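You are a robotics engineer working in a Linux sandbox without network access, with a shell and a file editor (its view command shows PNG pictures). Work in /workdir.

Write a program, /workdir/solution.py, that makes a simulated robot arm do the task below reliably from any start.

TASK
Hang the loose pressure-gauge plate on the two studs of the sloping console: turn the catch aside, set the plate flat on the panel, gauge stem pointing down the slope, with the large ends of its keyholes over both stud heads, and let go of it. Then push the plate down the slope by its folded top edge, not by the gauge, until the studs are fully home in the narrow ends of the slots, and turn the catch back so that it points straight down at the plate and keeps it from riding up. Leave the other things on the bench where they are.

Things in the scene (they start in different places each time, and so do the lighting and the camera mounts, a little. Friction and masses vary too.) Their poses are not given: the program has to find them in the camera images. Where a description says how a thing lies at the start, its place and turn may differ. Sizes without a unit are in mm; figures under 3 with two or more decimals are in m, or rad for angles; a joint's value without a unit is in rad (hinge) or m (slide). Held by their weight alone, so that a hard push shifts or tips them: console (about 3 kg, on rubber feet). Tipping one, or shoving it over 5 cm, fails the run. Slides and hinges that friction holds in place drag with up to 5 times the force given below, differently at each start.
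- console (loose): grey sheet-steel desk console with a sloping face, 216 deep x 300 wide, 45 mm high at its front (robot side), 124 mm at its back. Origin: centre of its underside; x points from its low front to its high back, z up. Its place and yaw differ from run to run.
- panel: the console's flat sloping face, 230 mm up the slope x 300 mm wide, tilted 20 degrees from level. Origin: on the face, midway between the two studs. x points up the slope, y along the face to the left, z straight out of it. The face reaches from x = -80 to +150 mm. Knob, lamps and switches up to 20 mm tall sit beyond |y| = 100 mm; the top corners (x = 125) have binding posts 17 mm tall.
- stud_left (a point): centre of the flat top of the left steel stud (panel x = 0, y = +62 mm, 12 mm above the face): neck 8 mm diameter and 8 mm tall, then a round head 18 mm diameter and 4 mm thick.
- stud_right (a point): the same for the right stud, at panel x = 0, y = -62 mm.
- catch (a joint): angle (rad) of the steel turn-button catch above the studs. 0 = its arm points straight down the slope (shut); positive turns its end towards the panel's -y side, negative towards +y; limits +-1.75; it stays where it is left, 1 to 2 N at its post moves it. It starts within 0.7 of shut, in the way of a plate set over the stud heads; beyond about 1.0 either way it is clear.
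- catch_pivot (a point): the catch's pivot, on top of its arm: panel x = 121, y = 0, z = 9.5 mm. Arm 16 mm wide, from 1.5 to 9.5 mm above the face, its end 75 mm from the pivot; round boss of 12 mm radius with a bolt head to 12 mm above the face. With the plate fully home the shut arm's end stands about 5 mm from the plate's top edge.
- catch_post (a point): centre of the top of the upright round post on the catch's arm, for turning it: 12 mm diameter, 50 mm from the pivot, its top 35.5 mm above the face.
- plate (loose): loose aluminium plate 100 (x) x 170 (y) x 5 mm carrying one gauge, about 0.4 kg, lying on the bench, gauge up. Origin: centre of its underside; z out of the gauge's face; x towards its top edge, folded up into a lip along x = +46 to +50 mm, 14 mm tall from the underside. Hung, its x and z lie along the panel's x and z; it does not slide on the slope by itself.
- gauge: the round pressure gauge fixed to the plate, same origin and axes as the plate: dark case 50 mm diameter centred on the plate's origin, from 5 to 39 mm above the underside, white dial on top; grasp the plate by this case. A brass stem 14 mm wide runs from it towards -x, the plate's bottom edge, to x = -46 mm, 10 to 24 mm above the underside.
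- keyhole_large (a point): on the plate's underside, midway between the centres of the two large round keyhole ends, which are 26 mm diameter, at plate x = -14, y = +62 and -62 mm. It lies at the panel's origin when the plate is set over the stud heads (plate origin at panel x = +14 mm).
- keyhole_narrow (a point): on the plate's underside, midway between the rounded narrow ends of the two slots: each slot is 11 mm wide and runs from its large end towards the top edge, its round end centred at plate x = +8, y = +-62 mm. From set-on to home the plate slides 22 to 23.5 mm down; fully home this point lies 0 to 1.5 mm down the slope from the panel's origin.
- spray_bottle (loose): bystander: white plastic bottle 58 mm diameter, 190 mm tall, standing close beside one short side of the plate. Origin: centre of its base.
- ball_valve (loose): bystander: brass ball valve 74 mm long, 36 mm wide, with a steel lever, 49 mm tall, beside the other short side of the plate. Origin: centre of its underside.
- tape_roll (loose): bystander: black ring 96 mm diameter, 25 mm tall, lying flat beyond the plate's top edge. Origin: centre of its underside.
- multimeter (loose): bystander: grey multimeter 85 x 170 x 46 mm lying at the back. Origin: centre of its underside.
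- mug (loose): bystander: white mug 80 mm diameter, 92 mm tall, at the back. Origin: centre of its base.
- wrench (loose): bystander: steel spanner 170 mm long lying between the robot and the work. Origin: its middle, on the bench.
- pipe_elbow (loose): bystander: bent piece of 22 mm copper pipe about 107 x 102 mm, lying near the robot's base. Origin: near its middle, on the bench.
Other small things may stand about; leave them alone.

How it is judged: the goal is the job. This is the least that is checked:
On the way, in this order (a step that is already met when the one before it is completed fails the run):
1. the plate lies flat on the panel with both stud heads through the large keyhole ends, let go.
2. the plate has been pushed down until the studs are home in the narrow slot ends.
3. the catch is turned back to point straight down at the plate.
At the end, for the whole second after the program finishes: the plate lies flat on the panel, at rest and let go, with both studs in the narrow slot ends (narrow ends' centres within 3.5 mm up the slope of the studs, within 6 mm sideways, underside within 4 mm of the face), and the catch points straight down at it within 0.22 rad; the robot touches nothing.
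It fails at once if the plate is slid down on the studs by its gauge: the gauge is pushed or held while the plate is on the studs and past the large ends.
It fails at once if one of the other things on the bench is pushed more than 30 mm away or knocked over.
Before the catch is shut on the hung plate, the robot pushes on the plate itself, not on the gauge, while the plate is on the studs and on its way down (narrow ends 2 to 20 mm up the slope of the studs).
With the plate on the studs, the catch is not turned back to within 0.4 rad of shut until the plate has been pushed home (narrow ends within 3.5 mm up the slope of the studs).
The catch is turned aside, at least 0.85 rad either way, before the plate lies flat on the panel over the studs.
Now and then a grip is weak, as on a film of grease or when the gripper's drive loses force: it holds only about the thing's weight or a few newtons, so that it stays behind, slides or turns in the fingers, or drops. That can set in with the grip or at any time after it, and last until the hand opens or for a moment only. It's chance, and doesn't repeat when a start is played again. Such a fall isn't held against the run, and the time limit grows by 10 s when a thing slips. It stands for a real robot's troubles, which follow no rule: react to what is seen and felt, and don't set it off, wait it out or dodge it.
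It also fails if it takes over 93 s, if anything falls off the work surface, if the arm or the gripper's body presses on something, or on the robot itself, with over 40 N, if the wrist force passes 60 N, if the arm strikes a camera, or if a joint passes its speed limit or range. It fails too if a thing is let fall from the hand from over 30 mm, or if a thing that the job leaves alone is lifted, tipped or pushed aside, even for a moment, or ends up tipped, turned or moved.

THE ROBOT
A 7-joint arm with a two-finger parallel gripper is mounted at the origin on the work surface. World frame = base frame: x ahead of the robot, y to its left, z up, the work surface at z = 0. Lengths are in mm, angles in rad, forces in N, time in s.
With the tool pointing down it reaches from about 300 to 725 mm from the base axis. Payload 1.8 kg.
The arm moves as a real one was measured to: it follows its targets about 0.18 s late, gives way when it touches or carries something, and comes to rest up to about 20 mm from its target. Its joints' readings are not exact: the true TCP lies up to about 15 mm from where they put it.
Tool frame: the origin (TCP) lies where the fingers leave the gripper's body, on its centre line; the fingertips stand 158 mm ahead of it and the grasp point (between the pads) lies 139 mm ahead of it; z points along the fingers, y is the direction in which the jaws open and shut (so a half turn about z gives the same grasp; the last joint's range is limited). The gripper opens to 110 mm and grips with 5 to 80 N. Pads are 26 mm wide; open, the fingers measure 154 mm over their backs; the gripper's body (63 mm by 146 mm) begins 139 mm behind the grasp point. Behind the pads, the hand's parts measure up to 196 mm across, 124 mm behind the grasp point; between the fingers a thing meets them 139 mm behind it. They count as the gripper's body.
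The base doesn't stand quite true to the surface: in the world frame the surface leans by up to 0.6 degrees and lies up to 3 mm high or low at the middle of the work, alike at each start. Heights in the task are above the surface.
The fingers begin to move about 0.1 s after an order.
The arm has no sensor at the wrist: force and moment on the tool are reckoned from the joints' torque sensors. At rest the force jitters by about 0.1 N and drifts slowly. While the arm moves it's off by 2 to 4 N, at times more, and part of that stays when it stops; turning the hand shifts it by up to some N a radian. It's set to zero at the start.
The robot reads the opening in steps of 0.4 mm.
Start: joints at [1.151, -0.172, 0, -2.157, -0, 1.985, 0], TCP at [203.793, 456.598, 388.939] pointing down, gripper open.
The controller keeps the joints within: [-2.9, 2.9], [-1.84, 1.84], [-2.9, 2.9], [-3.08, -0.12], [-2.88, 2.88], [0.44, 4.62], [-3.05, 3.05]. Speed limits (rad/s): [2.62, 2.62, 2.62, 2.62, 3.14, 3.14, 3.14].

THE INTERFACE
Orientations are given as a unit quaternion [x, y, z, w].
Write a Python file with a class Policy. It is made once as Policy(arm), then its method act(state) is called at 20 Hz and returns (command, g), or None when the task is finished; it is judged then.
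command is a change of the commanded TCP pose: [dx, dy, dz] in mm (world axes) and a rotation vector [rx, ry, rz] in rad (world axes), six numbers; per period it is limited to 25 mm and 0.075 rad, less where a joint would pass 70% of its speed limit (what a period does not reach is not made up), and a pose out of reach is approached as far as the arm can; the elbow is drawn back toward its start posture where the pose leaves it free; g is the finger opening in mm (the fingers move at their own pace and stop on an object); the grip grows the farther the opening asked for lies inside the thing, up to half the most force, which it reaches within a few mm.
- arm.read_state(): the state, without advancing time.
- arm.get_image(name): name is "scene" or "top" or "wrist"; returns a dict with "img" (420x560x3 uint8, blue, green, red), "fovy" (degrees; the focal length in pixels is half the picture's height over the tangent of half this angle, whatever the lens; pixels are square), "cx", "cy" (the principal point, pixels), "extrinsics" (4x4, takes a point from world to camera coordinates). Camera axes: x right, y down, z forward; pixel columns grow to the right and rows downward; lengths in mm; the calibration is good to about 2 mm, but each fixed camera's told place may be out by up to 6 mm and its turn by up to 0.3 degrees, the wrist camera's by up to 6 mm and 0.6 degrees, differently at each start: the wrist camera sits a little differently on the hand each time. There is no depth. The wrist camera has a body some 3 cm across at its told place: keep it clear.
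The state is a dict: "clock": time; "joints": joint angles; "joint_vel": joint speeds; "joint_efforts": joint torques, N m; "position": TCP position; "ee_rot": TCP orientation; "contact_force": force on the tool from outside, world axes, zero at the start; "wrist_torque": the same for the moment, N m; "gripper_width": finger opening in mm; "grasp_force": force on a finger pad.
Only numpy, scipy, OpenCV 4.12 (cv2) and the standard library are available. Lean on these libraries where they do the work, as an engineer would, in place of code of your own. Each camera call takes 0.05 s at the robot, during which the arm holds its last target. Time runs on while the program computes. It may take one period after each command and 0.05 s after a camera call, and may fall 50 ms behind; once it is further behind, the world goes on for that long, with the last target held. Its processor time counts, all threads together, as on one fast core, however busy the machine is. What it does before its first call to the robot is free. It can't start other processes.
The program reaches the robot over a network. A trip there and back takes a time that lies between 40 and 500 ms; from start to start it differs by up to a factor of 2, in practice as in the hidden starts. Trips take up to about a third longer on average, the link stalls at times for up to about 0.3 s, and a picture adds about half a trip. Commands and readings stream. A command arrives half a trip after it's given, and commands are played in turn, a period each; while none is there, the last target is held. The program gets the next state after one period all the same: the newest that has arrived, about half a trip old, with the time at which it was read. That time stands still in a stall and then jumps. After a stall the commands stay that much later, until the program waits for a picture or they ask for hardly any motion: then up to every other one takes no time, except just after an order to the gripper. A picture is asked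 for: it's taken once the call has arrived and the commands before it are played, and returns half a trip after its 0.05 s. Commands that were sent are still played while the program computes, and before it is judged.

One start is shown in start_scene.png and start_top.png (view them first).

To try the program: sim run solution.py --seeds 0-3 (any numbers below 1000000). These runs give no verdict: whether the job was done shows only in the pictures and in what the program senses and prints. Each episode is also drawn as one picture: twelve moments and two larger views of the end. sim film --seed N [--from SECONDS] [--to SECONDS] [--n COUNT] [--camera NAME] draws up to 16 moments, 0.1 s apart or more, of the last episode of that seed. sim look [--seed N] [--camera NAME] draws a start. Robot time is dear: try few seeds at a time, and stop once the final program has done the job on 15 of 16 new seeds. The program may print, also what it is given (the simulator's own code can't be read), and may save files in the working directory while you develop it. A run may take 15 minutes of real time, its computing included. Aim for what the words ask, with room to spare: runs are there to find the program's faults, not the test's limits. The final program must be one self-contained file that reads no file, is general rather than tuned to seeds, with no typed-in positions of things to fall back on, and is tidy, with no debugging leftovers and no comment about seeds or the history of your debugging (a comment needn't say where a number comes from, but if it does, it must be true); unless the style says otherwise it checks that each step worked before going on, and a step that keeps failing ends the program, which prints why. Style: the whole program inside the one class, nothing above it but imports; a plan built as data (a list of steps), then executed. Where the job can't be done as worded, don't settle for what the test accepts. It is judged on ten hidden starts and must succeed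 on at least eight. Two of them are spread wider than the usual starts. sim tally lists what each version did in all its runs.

View /workdir/start_scene.png

View /workdir/start_top.png

```bash
cd /workdir; ls -la; sim --help; sim run --help; sim look --help; sim film --help; nproc; python3 -c "import cv2,scipy,numpy;print(cv2.__version__,scipy.__version__,numpy.__version__)"
```

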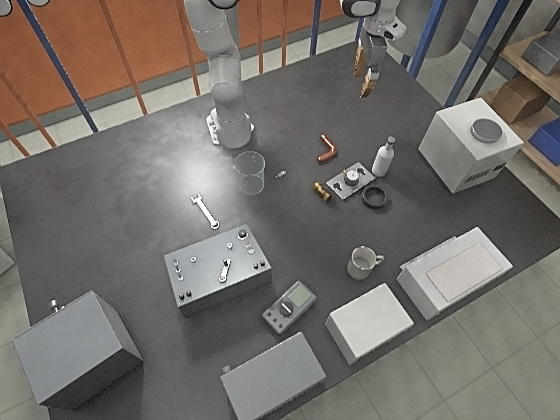

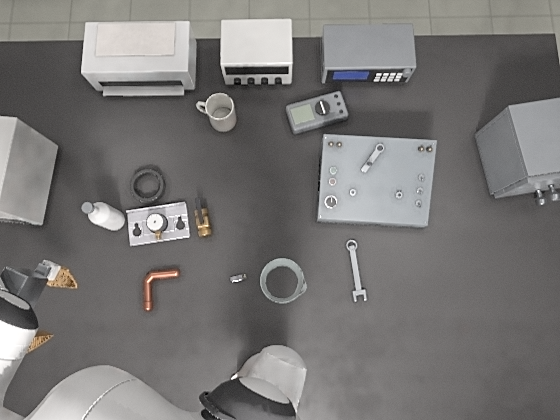

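```text
total 664
drwxr-xr-x  3 agent agent   4096 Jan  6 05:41 .
drwxr-xr-x 23 root  root    4096 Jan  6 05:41 ..
drwxr-xr-x  2 agent agent   4096 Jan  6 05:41 pics
-rw-r--r--  1 agent agent 356037 Jan  1  1970 start_scene.png
-rw-r--r--  1 agent agent 307426 Jan  1  1970 start_top.png
usage: sim [-h] {run,look,film,tally} ...

positional arguments:
  {run,look,film,tally}

options:
  -h, --help            show this help message and exit
usage: sim run [-h] [--seeds SEEDS] [--film] program

positional arguments:
  program

options:
  -h, --help     show this help message and exit
  --seeds SEEDS
  --film
usage: sim look [-h] [--seed SEED] [--camera CAMERA]

options:
  -h, --help       show this help message and exit
  --seed SEED
  --camera CAMERA
usage: sim film [-h] [--seed SEED] [--from START] [--to STOP] [--n N]
                [--camera CAMERA]

options:
  -h, --help       show this help message and exit
  --seed SEED
  --from START
  --to STOP
  --n N
  --camera CAMERA
4
4.12.0 1.16.1 2.3.5
```

```bash
cd /workdir; for s in 1 2 3 4 5 6; do sim look --seed $s --camera top; done; sim look --seed 1 --camera wrist; sim tally; ls pics
```

```text
picture: /workdir/pics/look_1.png
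picture: /workdir/pics/look_2.png
picture: /workdir/pics/look_3.png
picture: /workdir/pics/look_4.png
picture: /workdir/pics/look_5.png
picture: /workdir/pics/look_6.png
picture: /workdir/pics/look_7.png
no runs yet
look_1.png
look_2.png
look_3.png
look_4.png
look_5.png
look_6.png
look_7.png
```

```bash
cd /workdir; python3 -c "
import cv2,numpy as np
I=[cv2.imread(f'pics/look_{i}.png') for i in range(1,8)]
print([i.shape for i in I])
cv2.imwrite('m.png',np.vstack([np.hstack(I[0:3]),np.hstack(I[3:6])]))"
```

View /workdir/m.png

View /workdir/pics/look_7.png

```text
[(420, 560, 3), (420, 560, 3), (420, 560, 3), (420, 560, 3), (420, 560, 3), (420, 560, 3), (420, 560, 3)]
```

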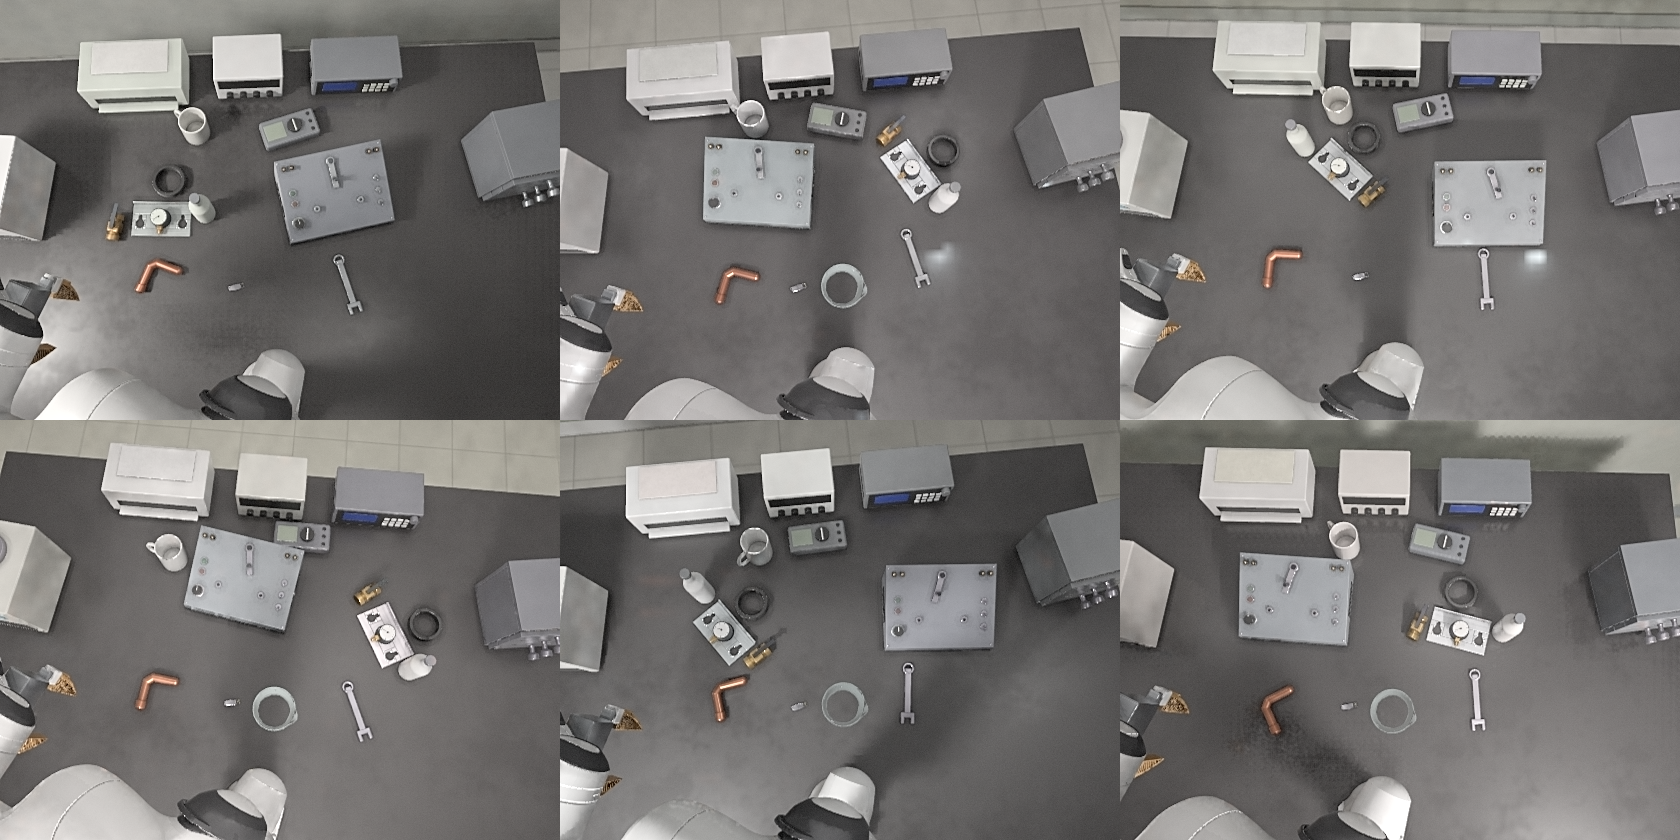

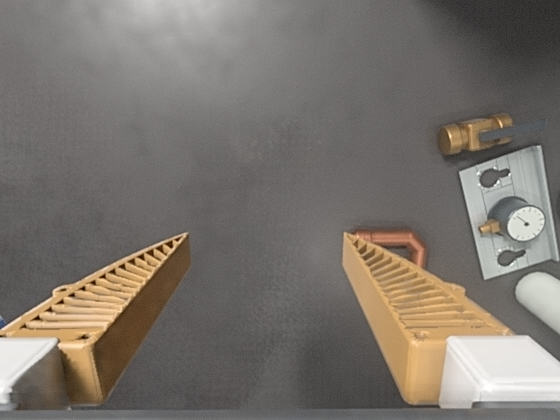

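```bash
cd /workdir; mkdir -p data; cat > probe0.py <<'E'
import numpy as np, pickle, os
class Policy:
    def __init__(s, arm): s.arm=arm
    def act(s, st):
        d={'state':st}
        for n in ('top','scene','wrist'):
            d[n]=s.arm.get_image(n); print(n, s.arm.read_state()['clock'])
        tag=int(d['top']['img'].sum())
        pickle.dump(d,open(f'data/start_{tag}.pkl','wb')); print('tag',tag)
        return None
E
time sim run probe0.py --seeds 0-3; ls data; python3 -c "
import pickle,glob,numpy as np
from scipy.spatial.transform import Rotation as R
np.set_printoptions(precision=3,suppress=True)
for f in glob.glob('data/start*'):
  d=pickle.load(open(f,'rb'));s=d['state'];print(s)
  for n in ('top','scene','wrist'):
    c=d[n];T=np.linalg.inv(c['extrinsics']);print(n,c['fovy'],c['cx'],c['cy'],c.keys());print(T[:3])
  H=np.eye(4);H[:3,:3]=R.from_quat(s['ee_rot']).as_matrix();H[:3,3]=s['position'];print(H[:3]);print((np.linalg.inv(H)@T)[:3])
"
```

```text
seed 0: ran (1.67 s)
  peaks (forces smoothed over 0.04 s; joint_speed as a share of its limit): {'wrist_N': 0.06, 'joint_speed': 0.0}
  printed:
    top 0.1
    scene 0.2083
    wrist 0.3583
    tag 90126440
seed 1: ran (1.7 s)
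  peaks (forces smoothed over 0.04 s; joint_speed as a share of its limit): {'wrist_N': 0.06, 'joint_speed': 0.0}
  printed:
    top 0.1083
    scene 0.2417
    wrist 0.375
    tag 74555953
seed 2: ran (1.64 s)
  peaks (forces smoothed over 0.04 s; joint_speed as a share of its limit): {'wrist_N': 0.06, 'joint_speed': 0.0}
  printed:
    top 0.1
    scene 0.2167
    wrist 0.325
    tag 83543943
seed 3: ran (1.74 s)
  peaks (forces smoothed over 0.04 s; joint_speed as a share of its limit): {'wrist_N': 0.06, 'joint_speed': 0.0}
  printed:
    top 0.1167
    scene 0.2667
    wrist 0.4083
    tag 86083133
4 run
start_74555953.pkl
start_83543943.pkl
start_86083133.pkl
start_90126440.pkl
{'clock': 0.0, 'joints': array([ 1.151, -0.162, -0.   , -2.156,  0.   ,  1.985, -0.   ]), 'joint_vel': array([-0.002, -0.   ,  0.002,  0.002,  0.001,  0.001,  0.001]), 'joint_efforts': array([  0.081, -28.787,  -0.066,  25.918,   0.769,   2.826,  -0.031]), 'position': array([204.074, 457.229, 384.315]), 'ee_rot': array([ 0.839,  0.544, -0.004,  0.002]), 'contact_force': array([0., 0., 0.]), 'wrist_torque': array([ 0.007, -0.015,  0.004]), 'grasp_force': 0.0, 'gripper_width': 110.376}
top 51.03460931484282 273.61891044911766 206.82551680489573 dict_keys(['img', 'fovy', 'cx', 'cy', 'extrinsics'])
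[[  -0.039   -0.973    0.227  196.932]
 [  -0.999    0.041    0.002  -32.581]
 [  -0.012   -0.227   -0.974 1261.613]]
scene 56.79374117369358 275.464301192946 207.79656795583 dict_keys(['img', 'fovy', 'cx', 'cy', 'extrinsics'])
[[   0.517    0.737   -0.434 1041.724]
 [   0.856   -0.44     0.273 -384.497]
 [   0.01    -0.513   -0.859 1244.027]]
wrist 65.68741449934984 279.46506636903905 209.58011906758176 dict_keys(['img', 'fovy', 'cx', 'cy', 'extrinsics'])
[[  0.913  -0.395  -0.104 242.579]
 [ -0.408  -0.882  -0.237 531.823]
 [  0.001   0.259  -0.966 447.496]]
[[  0.408   0.913  -0.004 204.074]
 [  0.913  -0.408  -0.008 457.229]
 [ -0.009  -0.     -1.    384.315]]
[[ -0.001  -0.968  -0.251  83.249]
 [  1.     -0.001   0.001   4.758]
 [ -0.001  -0.251   0.968 -63.919]]
{'clock': 0.0, 'joints': array([ 1.151, -0.162,  0.   , -2.156, -0.   ,  1.985,  0.   ]), 'joint_vel': array([ 0.001,  0.001,  0.001, -0.002,  0.001,  0.   ,  0.   ]), 'joint_efforts': array([  0.079, -28.803,  -0.092,  25.898,   0.759,   2.821,  -0.05 ]), 'position': array([204.072, 457.231, 384.316]), 'ee_rot': array([ 0.839,  0.544, -0.004,  0.002]), 'contact_force': array([0., 0., 0.]), 'wrist_torque': array([ 0.002,  0.009, -0.005]), 'grasp_force': 0.0, 'gripper_width': 110.376}
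top 51.03460931484282 273.61891044911766 206.82551680489573 dict_keys(['img', 'fovy', 'cx', 'cy', 'extrinsics'])
[[  -0.099   -0.97     0.223  208.339]
 [  -0.995    0.096   -0.023  -15.634]
 [   0.      -0.224   -0.975 1266.998]]
scene 56.79374117369358 275.464301192946 207.79656795583 dict_keys(['img', 'fovy', 'cx', 'cy', 'extrinsics'])
[[   0.484    0.76    -0.434 1058.135]
 [   0.875   -0.424    0.234 -356.965]
 [  -0.006   -0.493   -0.87  1268.286]]
wrist 65.68741449934984 279.46506636903905 209.58011906758176 dict_keys(['img', 'fovy', 'cx', 'cy', 'extrinsics'])
[[  0.913  -0.395  -0.104 242.58 ]
 [ -0.408  -0.882  -0.237 531.817]
 [  0.001   0.259  -0.966 447.502]]
[[  0.408   0.913  -0.004 204.072]
 [  0.913  -0.408  -0.008 457.231]
 [ -0.009   0.     -1.    384.316]]
[[ -0.001  -0.968  -0.251  83.243]
 [  1.     -0.001   0.001   4.765]
 [ -0.001  -0.251   0.968 -63.923]]
{'clock': 0.0, 'joints': array([ 1.151, -0.162, -0.   , -2.156,  0.   ,  1.985,  0.   ]), 'joint_vel': array([ 0.   ,  0.001, -0.001, -0.001, -0.   , -0.002, -0.   ]), 'joint_efforts': array([  0.096, -28.795,  -0.083,  25.882,   0.758,   2.831,  -0.028]), 'position': array([204.074, 457.23 , 384.316]), 'ee_rot': array([ 0.839,  0.544, -0.004,  0.002]), 'contact_force': array([0., 0., 0.]), 'wrist_torque': array([-0.004, -0.006, -0.009]), 'grasp_force': 0.0, 'gripper_width': 110.376}
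top 51.03460931484282 273.61891044911766 206.82551680489573 dict_keys(['img', 'fovy', 'cx', 'cy', 'extrinsics'])
[[   0.023   -0.981    0.194  221.364]
 [  -1.      -0.021    0.011  -32.434]
 [  -0.007   -0.194   -0.981 1267.938]]
scene 56.79374117369358 275.464301192946 207.79656795583 dict_keys(['img', 'fovy', 'cx', 'cy', 'extrinsics'])
[[   0.489    0.758   -0.432 1057.353]
 [   0.872   -0.425    0.242 -372.408]
 [  -0.      -0.495   -0.869 1269.532]]
wrist 65.68741449934984 279.46506636903905 209.58011906758176 dict_keys(['img', 'fovy', 'cx', 'cy', 'extrinsics'])
[[  0.913  -0.395  -0.104 242.577]
 [ -0.408  -0.882  -0.237 531.821]
 [  0.001   0.259  -0.966 447.494]]
[[  0.408   0.913  -0.004 204.074]
 [  0.913  -0.408  -0.008 457.23 ]
 [ -0.009  -0.     -1.    384.316]]
[[ -0.001  -0.968  -0.251  83.247]
 [  1.     -0.001   0.001   4.757]
 [ -0.001  -0.251   0.968 -63.916]]
{'clock': 0.0, 'joints': array([ 1.151, -0.162,  0.   , -2.156,  0.   ,  1.985,  0.   ]), 'joint_vel': array([-0.002, -0.001, -0.002, -0.   ,  0.001,  0.003,  0.   ]), 'joint_efforts': array([  0.079, -28.804,  -0.075,  25.898,   0.754,   2.82 ,  -0.031]), 'position': array([204.074, 457.228, 384.317]), 'ee_rot': array([ 0.839,  0.544, -0.004,  0.002]), 'contact_force': array([0., 0., 0.]), 'wrist_torque': array([-0.004, -0.003, -0.007]), 'grasp_force': 0.0, 'gripper_width': 110.376}
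top 51.03460931484282 273.61891044911766 206.82551680489573 dict_keys(['img', 'fovy', 'cx', 'cy', 'extrinsics'])
[[  -0.025   -0.975    0.22   214.528]
 [  -1.       0.025   -0.002  -43.12 ]
 [  -0.004   -0.22    -0.976 1240.612]]
scene 56.79374117369358 275.464301192946 207.79656795583 dict_keys(['img', 'fovy', 'cx', 'cy', 'extrinsics'])
[[   0.489    0.76    -0.428 1038.765]
 [   0.872   -0.422    0.246 -363.144]
 [   0.006   -0.494   -0.87  1282.423]]
wrist 65.68741449934984 279.46506636903905 209.58011906758176 dict_keys(['img', 'fovy', 'cx', 'cy', 'extrinsics'])
[[  0.913  -0.395  -0.104 242.576]
 [ -0.408  -0.882  -0.237 531.824]
 [  0.001   0.259  -0.966 447.491]]
[[  0.408   0.913  -0.004 204.074]
 [  0.913  -0.408  -0.008 457.228]
 [ -0.009  -0.     -1.    384.317]]
[[ -0.001  -0.968  -0.251  83.25 ]
 [  1.     -0.001   0.001   4.756]
 [ -0.001  -0.251   0.968 -63.912]]

real	0m7.098s
user	0m0.047s
sys	0m0.017s
```

```bash
cd /workdir; cat > rect.py <<'E'
import pickle,numpy as np,cv2
tags=[90126440,74555953,83543943,86083133]
out=[]
for t in tags:
    d=pickle.load(open(f'data/start_{t}.pkl','rb'));c=d['top']
    f=210/np.tan(np.radians(c['fovy'])/2);K=np.array([[f,0,c['cx']],[0,f,c['cy']],[0,0,1]])
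    P=K@c['extrinsics'][:3]
    # pixel (u,v)-> x=800-v, y=450-u
    A=np.array([[0,-1,800],[-1,0,450],[0,0,40],[0,0,1.]])
    out.append(cv2.warpPerspective(c['img'],P@A,(900,500),flags=cv2.WARP_INVERSE_MAP|cv2.INTER_CUBIC))
cv2.imwrite('m.png',np.vstack([np.hstack(out[:2]),np.hstack(out[2:])]))
W=[pickle.load(open(f'data/start_{t}.pkl','rb'))['wrist']['img'] for t in tags]
cv2.imwrite('m2.png',cv2.resize(np.vstack([w[200:] for w in W]),None,fx=2,fy=2,interpolation=cv2.INTER_CUBIC))
E
python3 rect.py
```

View /workdir/m.png

View /workdir/m2.png

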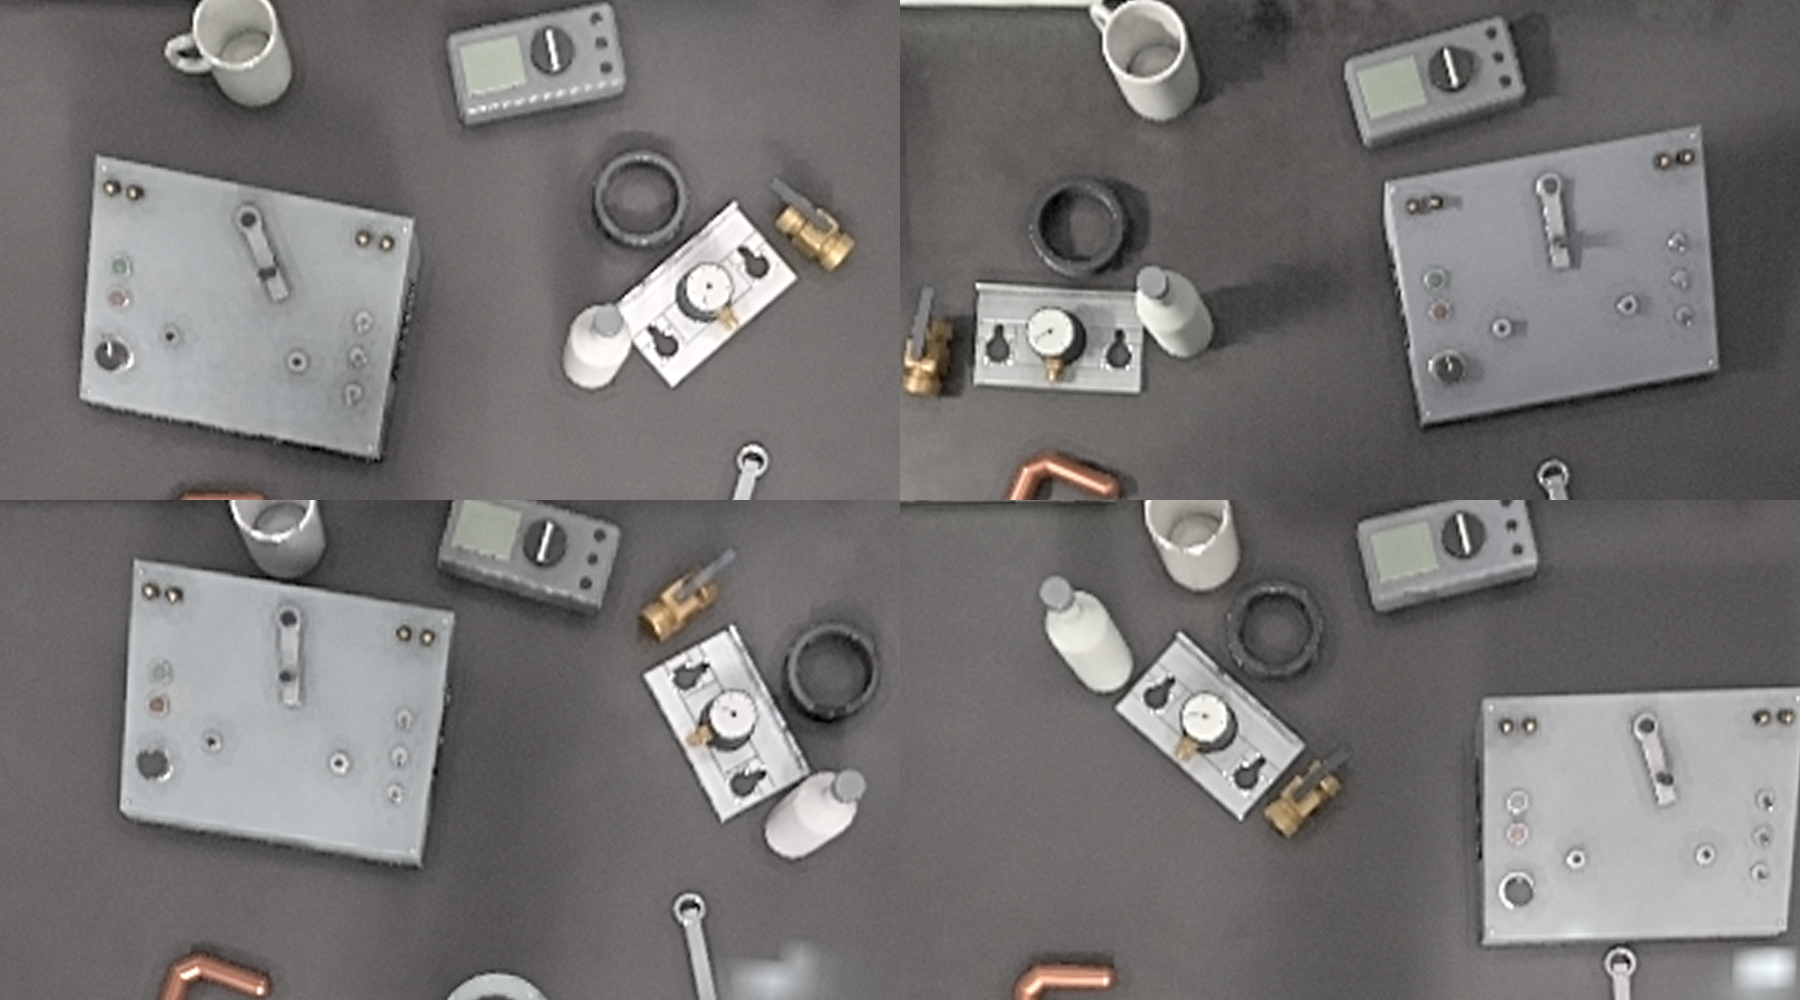

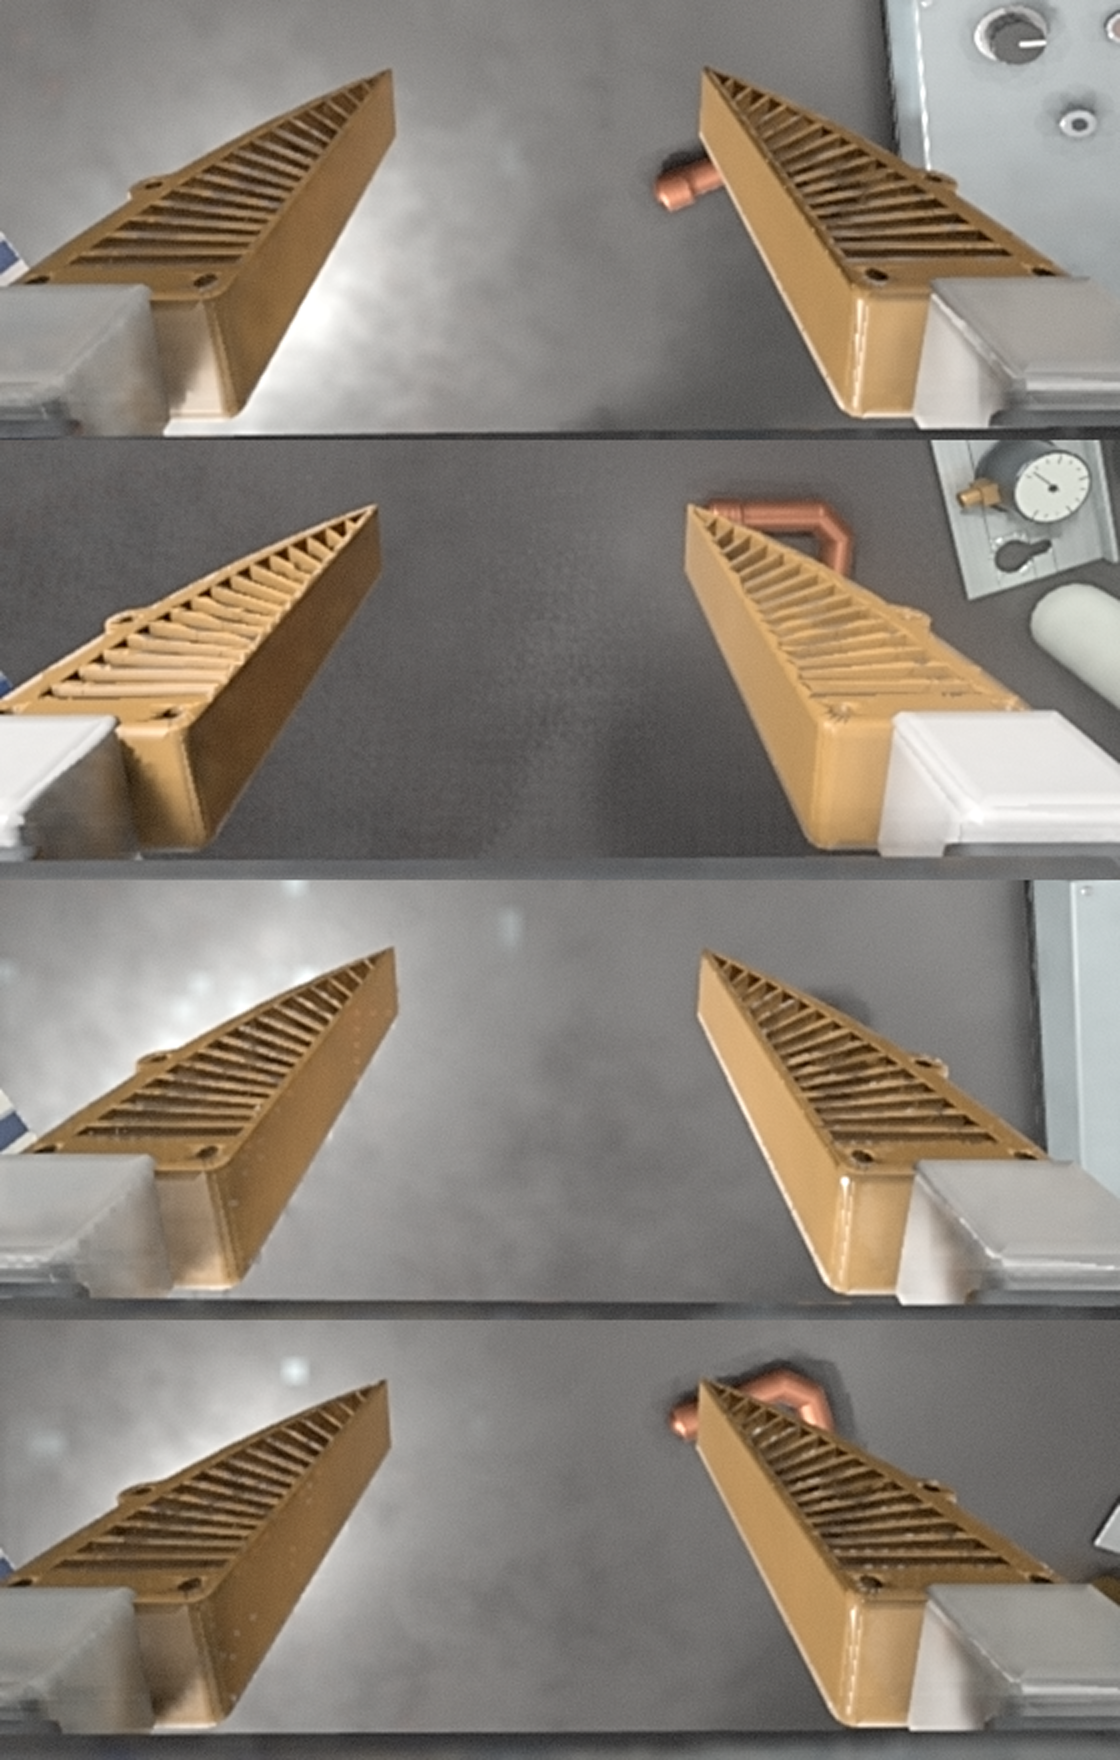

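```bash
cd /workdir; cat > coarse.py <<'E'
import numpy as np,cv2
from scipy.spatial.transform import Rotation as Rot
def pose(t=(0,0,0),r=(0,0,0)):
    T=np.eye(4);T[:3,:3]=Rot.from_rotvec(r).as_matrix();T[:3,3]=t;return T
TILT=np.radians(20)
def panel_at(x,y,yaw): return pose((x,y,45+80*np.sin(TILT)),(0,0,yaw))@pose(r=(0,-TILT,0))
def line(a,b,n):
    a,b=np.array(a,float),np.array(b,float);s=(np.arange(n)+.5)/n
    return np.c_[a+s[:,None]*(b-a),np.tile((b-a)/np.linalg.norm(b-a),(n,1))]
def arc(c,r,n,a0=0,a1=2*np.pi):
    a=a0+(a1-a0)*(np.arange(n)+.5)/n;s=np.sign(a1-a0)
    return np.c_[c[0]+r*np.cos(a),c[1]+r*np.sin(a),np.full(n,c[2]),-s*np.sin(a),s*np.cos(a),0*a]
def rect(x0,x1,y,z,n):
    c=[(x0,-y,z),(x1,-y,z),(x1,y,z),(x0,y,z)]
    return np.vstack([line(c[i],c[(i+1)%4],n) for i in range(4)])
def Pm(c):
    f=210/np.tan(np.radians(c['fovy'])/2);return np.array([[f,0,c['cx']],[0,f,c['cy']],[0,0,1]])@c['extrinsics'][:3]
def field(img,s):
    g=cv2.GaussianBlur(cv2.cvtColor(img,cv2.COLOR_BGR2GRAY).astype(np.float32),(0,0),s)
    G=np.dstack([cv2.Sobel(g,-1,1,0),cv2.Sobel(g,-1,0,1)])/8
    return G/(np.linalg.norm(G,axis=2,keepdims=True)+6/s)
def score(G,P,M,T,sh):
    X=M[:,:3]@T[:3,:3].T+T[:3,3];D=M[:,3:]@T[:3,:3].T
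    A=X@P[:,:3].T+P[:,3];B=sh@P[:,:3].T
    a=A+B.mean(0);b=a+D@P[:,:3].T;t=b[:,:2]/b[:,2:]-a[:,:2]/a[:,2:];t/=np.linalg.norm(t,axis=1,keepdims=True)
    A=A.astype(np.float32);B=B.astype(np.float32)
    w=A[:,2]+B[:,2:];g=cv2.remap(G,(A[:,0]+B[:,:1])/w,(A[:,1]+B[:,1:2])/w,cv2.INTER_LINEAR)
    return g.reshape(len(sh),-1)@np.c_[t[:,1],-t[:,0]].ravel().astype(np.float32)/len(M)
def grid(xs,ys): return np.array(np.meshgrid(xs,ys,[0.])).reshape(3,-1).T
def search(G,P,M,Ts,sh):
    best=(-9,None)
    for T in Ts:
        s=score(G,P,M,T,sh);i=s.argmax()
        if s[i]>best[0]:best=(s[i],pose(sh[i])@T)
    return best
PANEL=rect(-80,150,150,0,12)
DIAL=arc((0,0,39),22,16)
PLATE=np.vstack([rect(-50,50,85,5,8),DIAL]+[arc((-14,y,5),13,8,5.7,.6) for y in(-62,62)])
def polish(G,P,M,T):
    return search(G,P,M,[pose(T[:3,3],(0,0,a))@pose(-T[:3,3])@T for a in np.arange(-.1,.101,.0125)],grid(np.arange(-9,9.1,1.5),np.arange(-9,9.1,1.5)))
def find(c):
    P=Pm(c);G=field(c['img'],2.);G1=field(c['img'],1.)
    s,T=search(G,P,PANEL,[panel_at(0,0,a) for a in np.arange(-.9,.91,.075)],grid(np.arange(300,700,10),np.arange(-450,451,10)))
    s,T=polish(G1,P,PANEL,T)
    sh=grid(np.arange(250,780,5),np.arange(-520,521,5));d=score(G1,P,DIAL,pose(),sh)
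    s2,T2=search(G1,P,PLATE,[pose(r=(0,0,a)) for a in np.arange(0,6.28,.07)],sh[np.argsort(-d)[:150]])
    s2,T2=polish(G1,P,PLATE,T2)
    return s,T,s2,T2
E
cat > t.py <<'E'
from coarse import *
import pickle,time
for t in [90126440,74555953,83543943,86083133]:
    d=pickle.load(open(f'data/start_{t}.pkl','rb'))
    for n in ('top','scene'):
        t0=time.process_time();s,T,s2,T2=find(d[n])
        print(n,round(time.process_time()-t0,2),s,T[:3,3],np.arctan2(T[1,0],T[0,0]),s2,T2[:3,3],np.arctan2(T2[1,0],T2[0,0]))
E
python3 t.py
```

```text
top 0.18 0.82588035 [445.5        205.5         72.36161147] -0.18750000000000042 0.80388355 [ 513.5 -258.5    0. ] 0.7125000000000001
scene 0.37 0.72894216 [431.5        211.5         72.36161147] -0.18750000000000042 0.77872634 [ 501.5 -257.     0. ] 0.7250000000000001
top 0.39 0.79606265 [ 477.         -204.5          72.36161147] 0.17499999999999932 0.78821695 [468.5 300.    0. ] -0.053185307179586076
scene 0.37 0.7983163 [ 484.5        -214.5          72.36161147] 0.1874999999999993 0.57242215 [470. 295.   0.] 3.0925000000000002
top 0.35 0.80534786 [538.5        167.          72.36161147] -0.1625000000000005 0.81297094 [ 586.5 -283.     0. ] -1.090685307179586
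scene 0.35 0.79589987 [528.5        173.          72.36161147] -0.1625000000000005 0.82287514 [ 578.5 -275.     0. ] -1.065685307179586
top 0.38 0.8230608 [ 438.5        -281.5          72.36161147] 0.02499999999999941 0.84532243 [583.5 145.    0. ] -0.7281853071795863
scene 0.33 0.7928372 [ 440.         -277.           72.36161147] 0.03749999999999937 0.8272603 [580.  148.5   0. ] -0.7156853071795861
```

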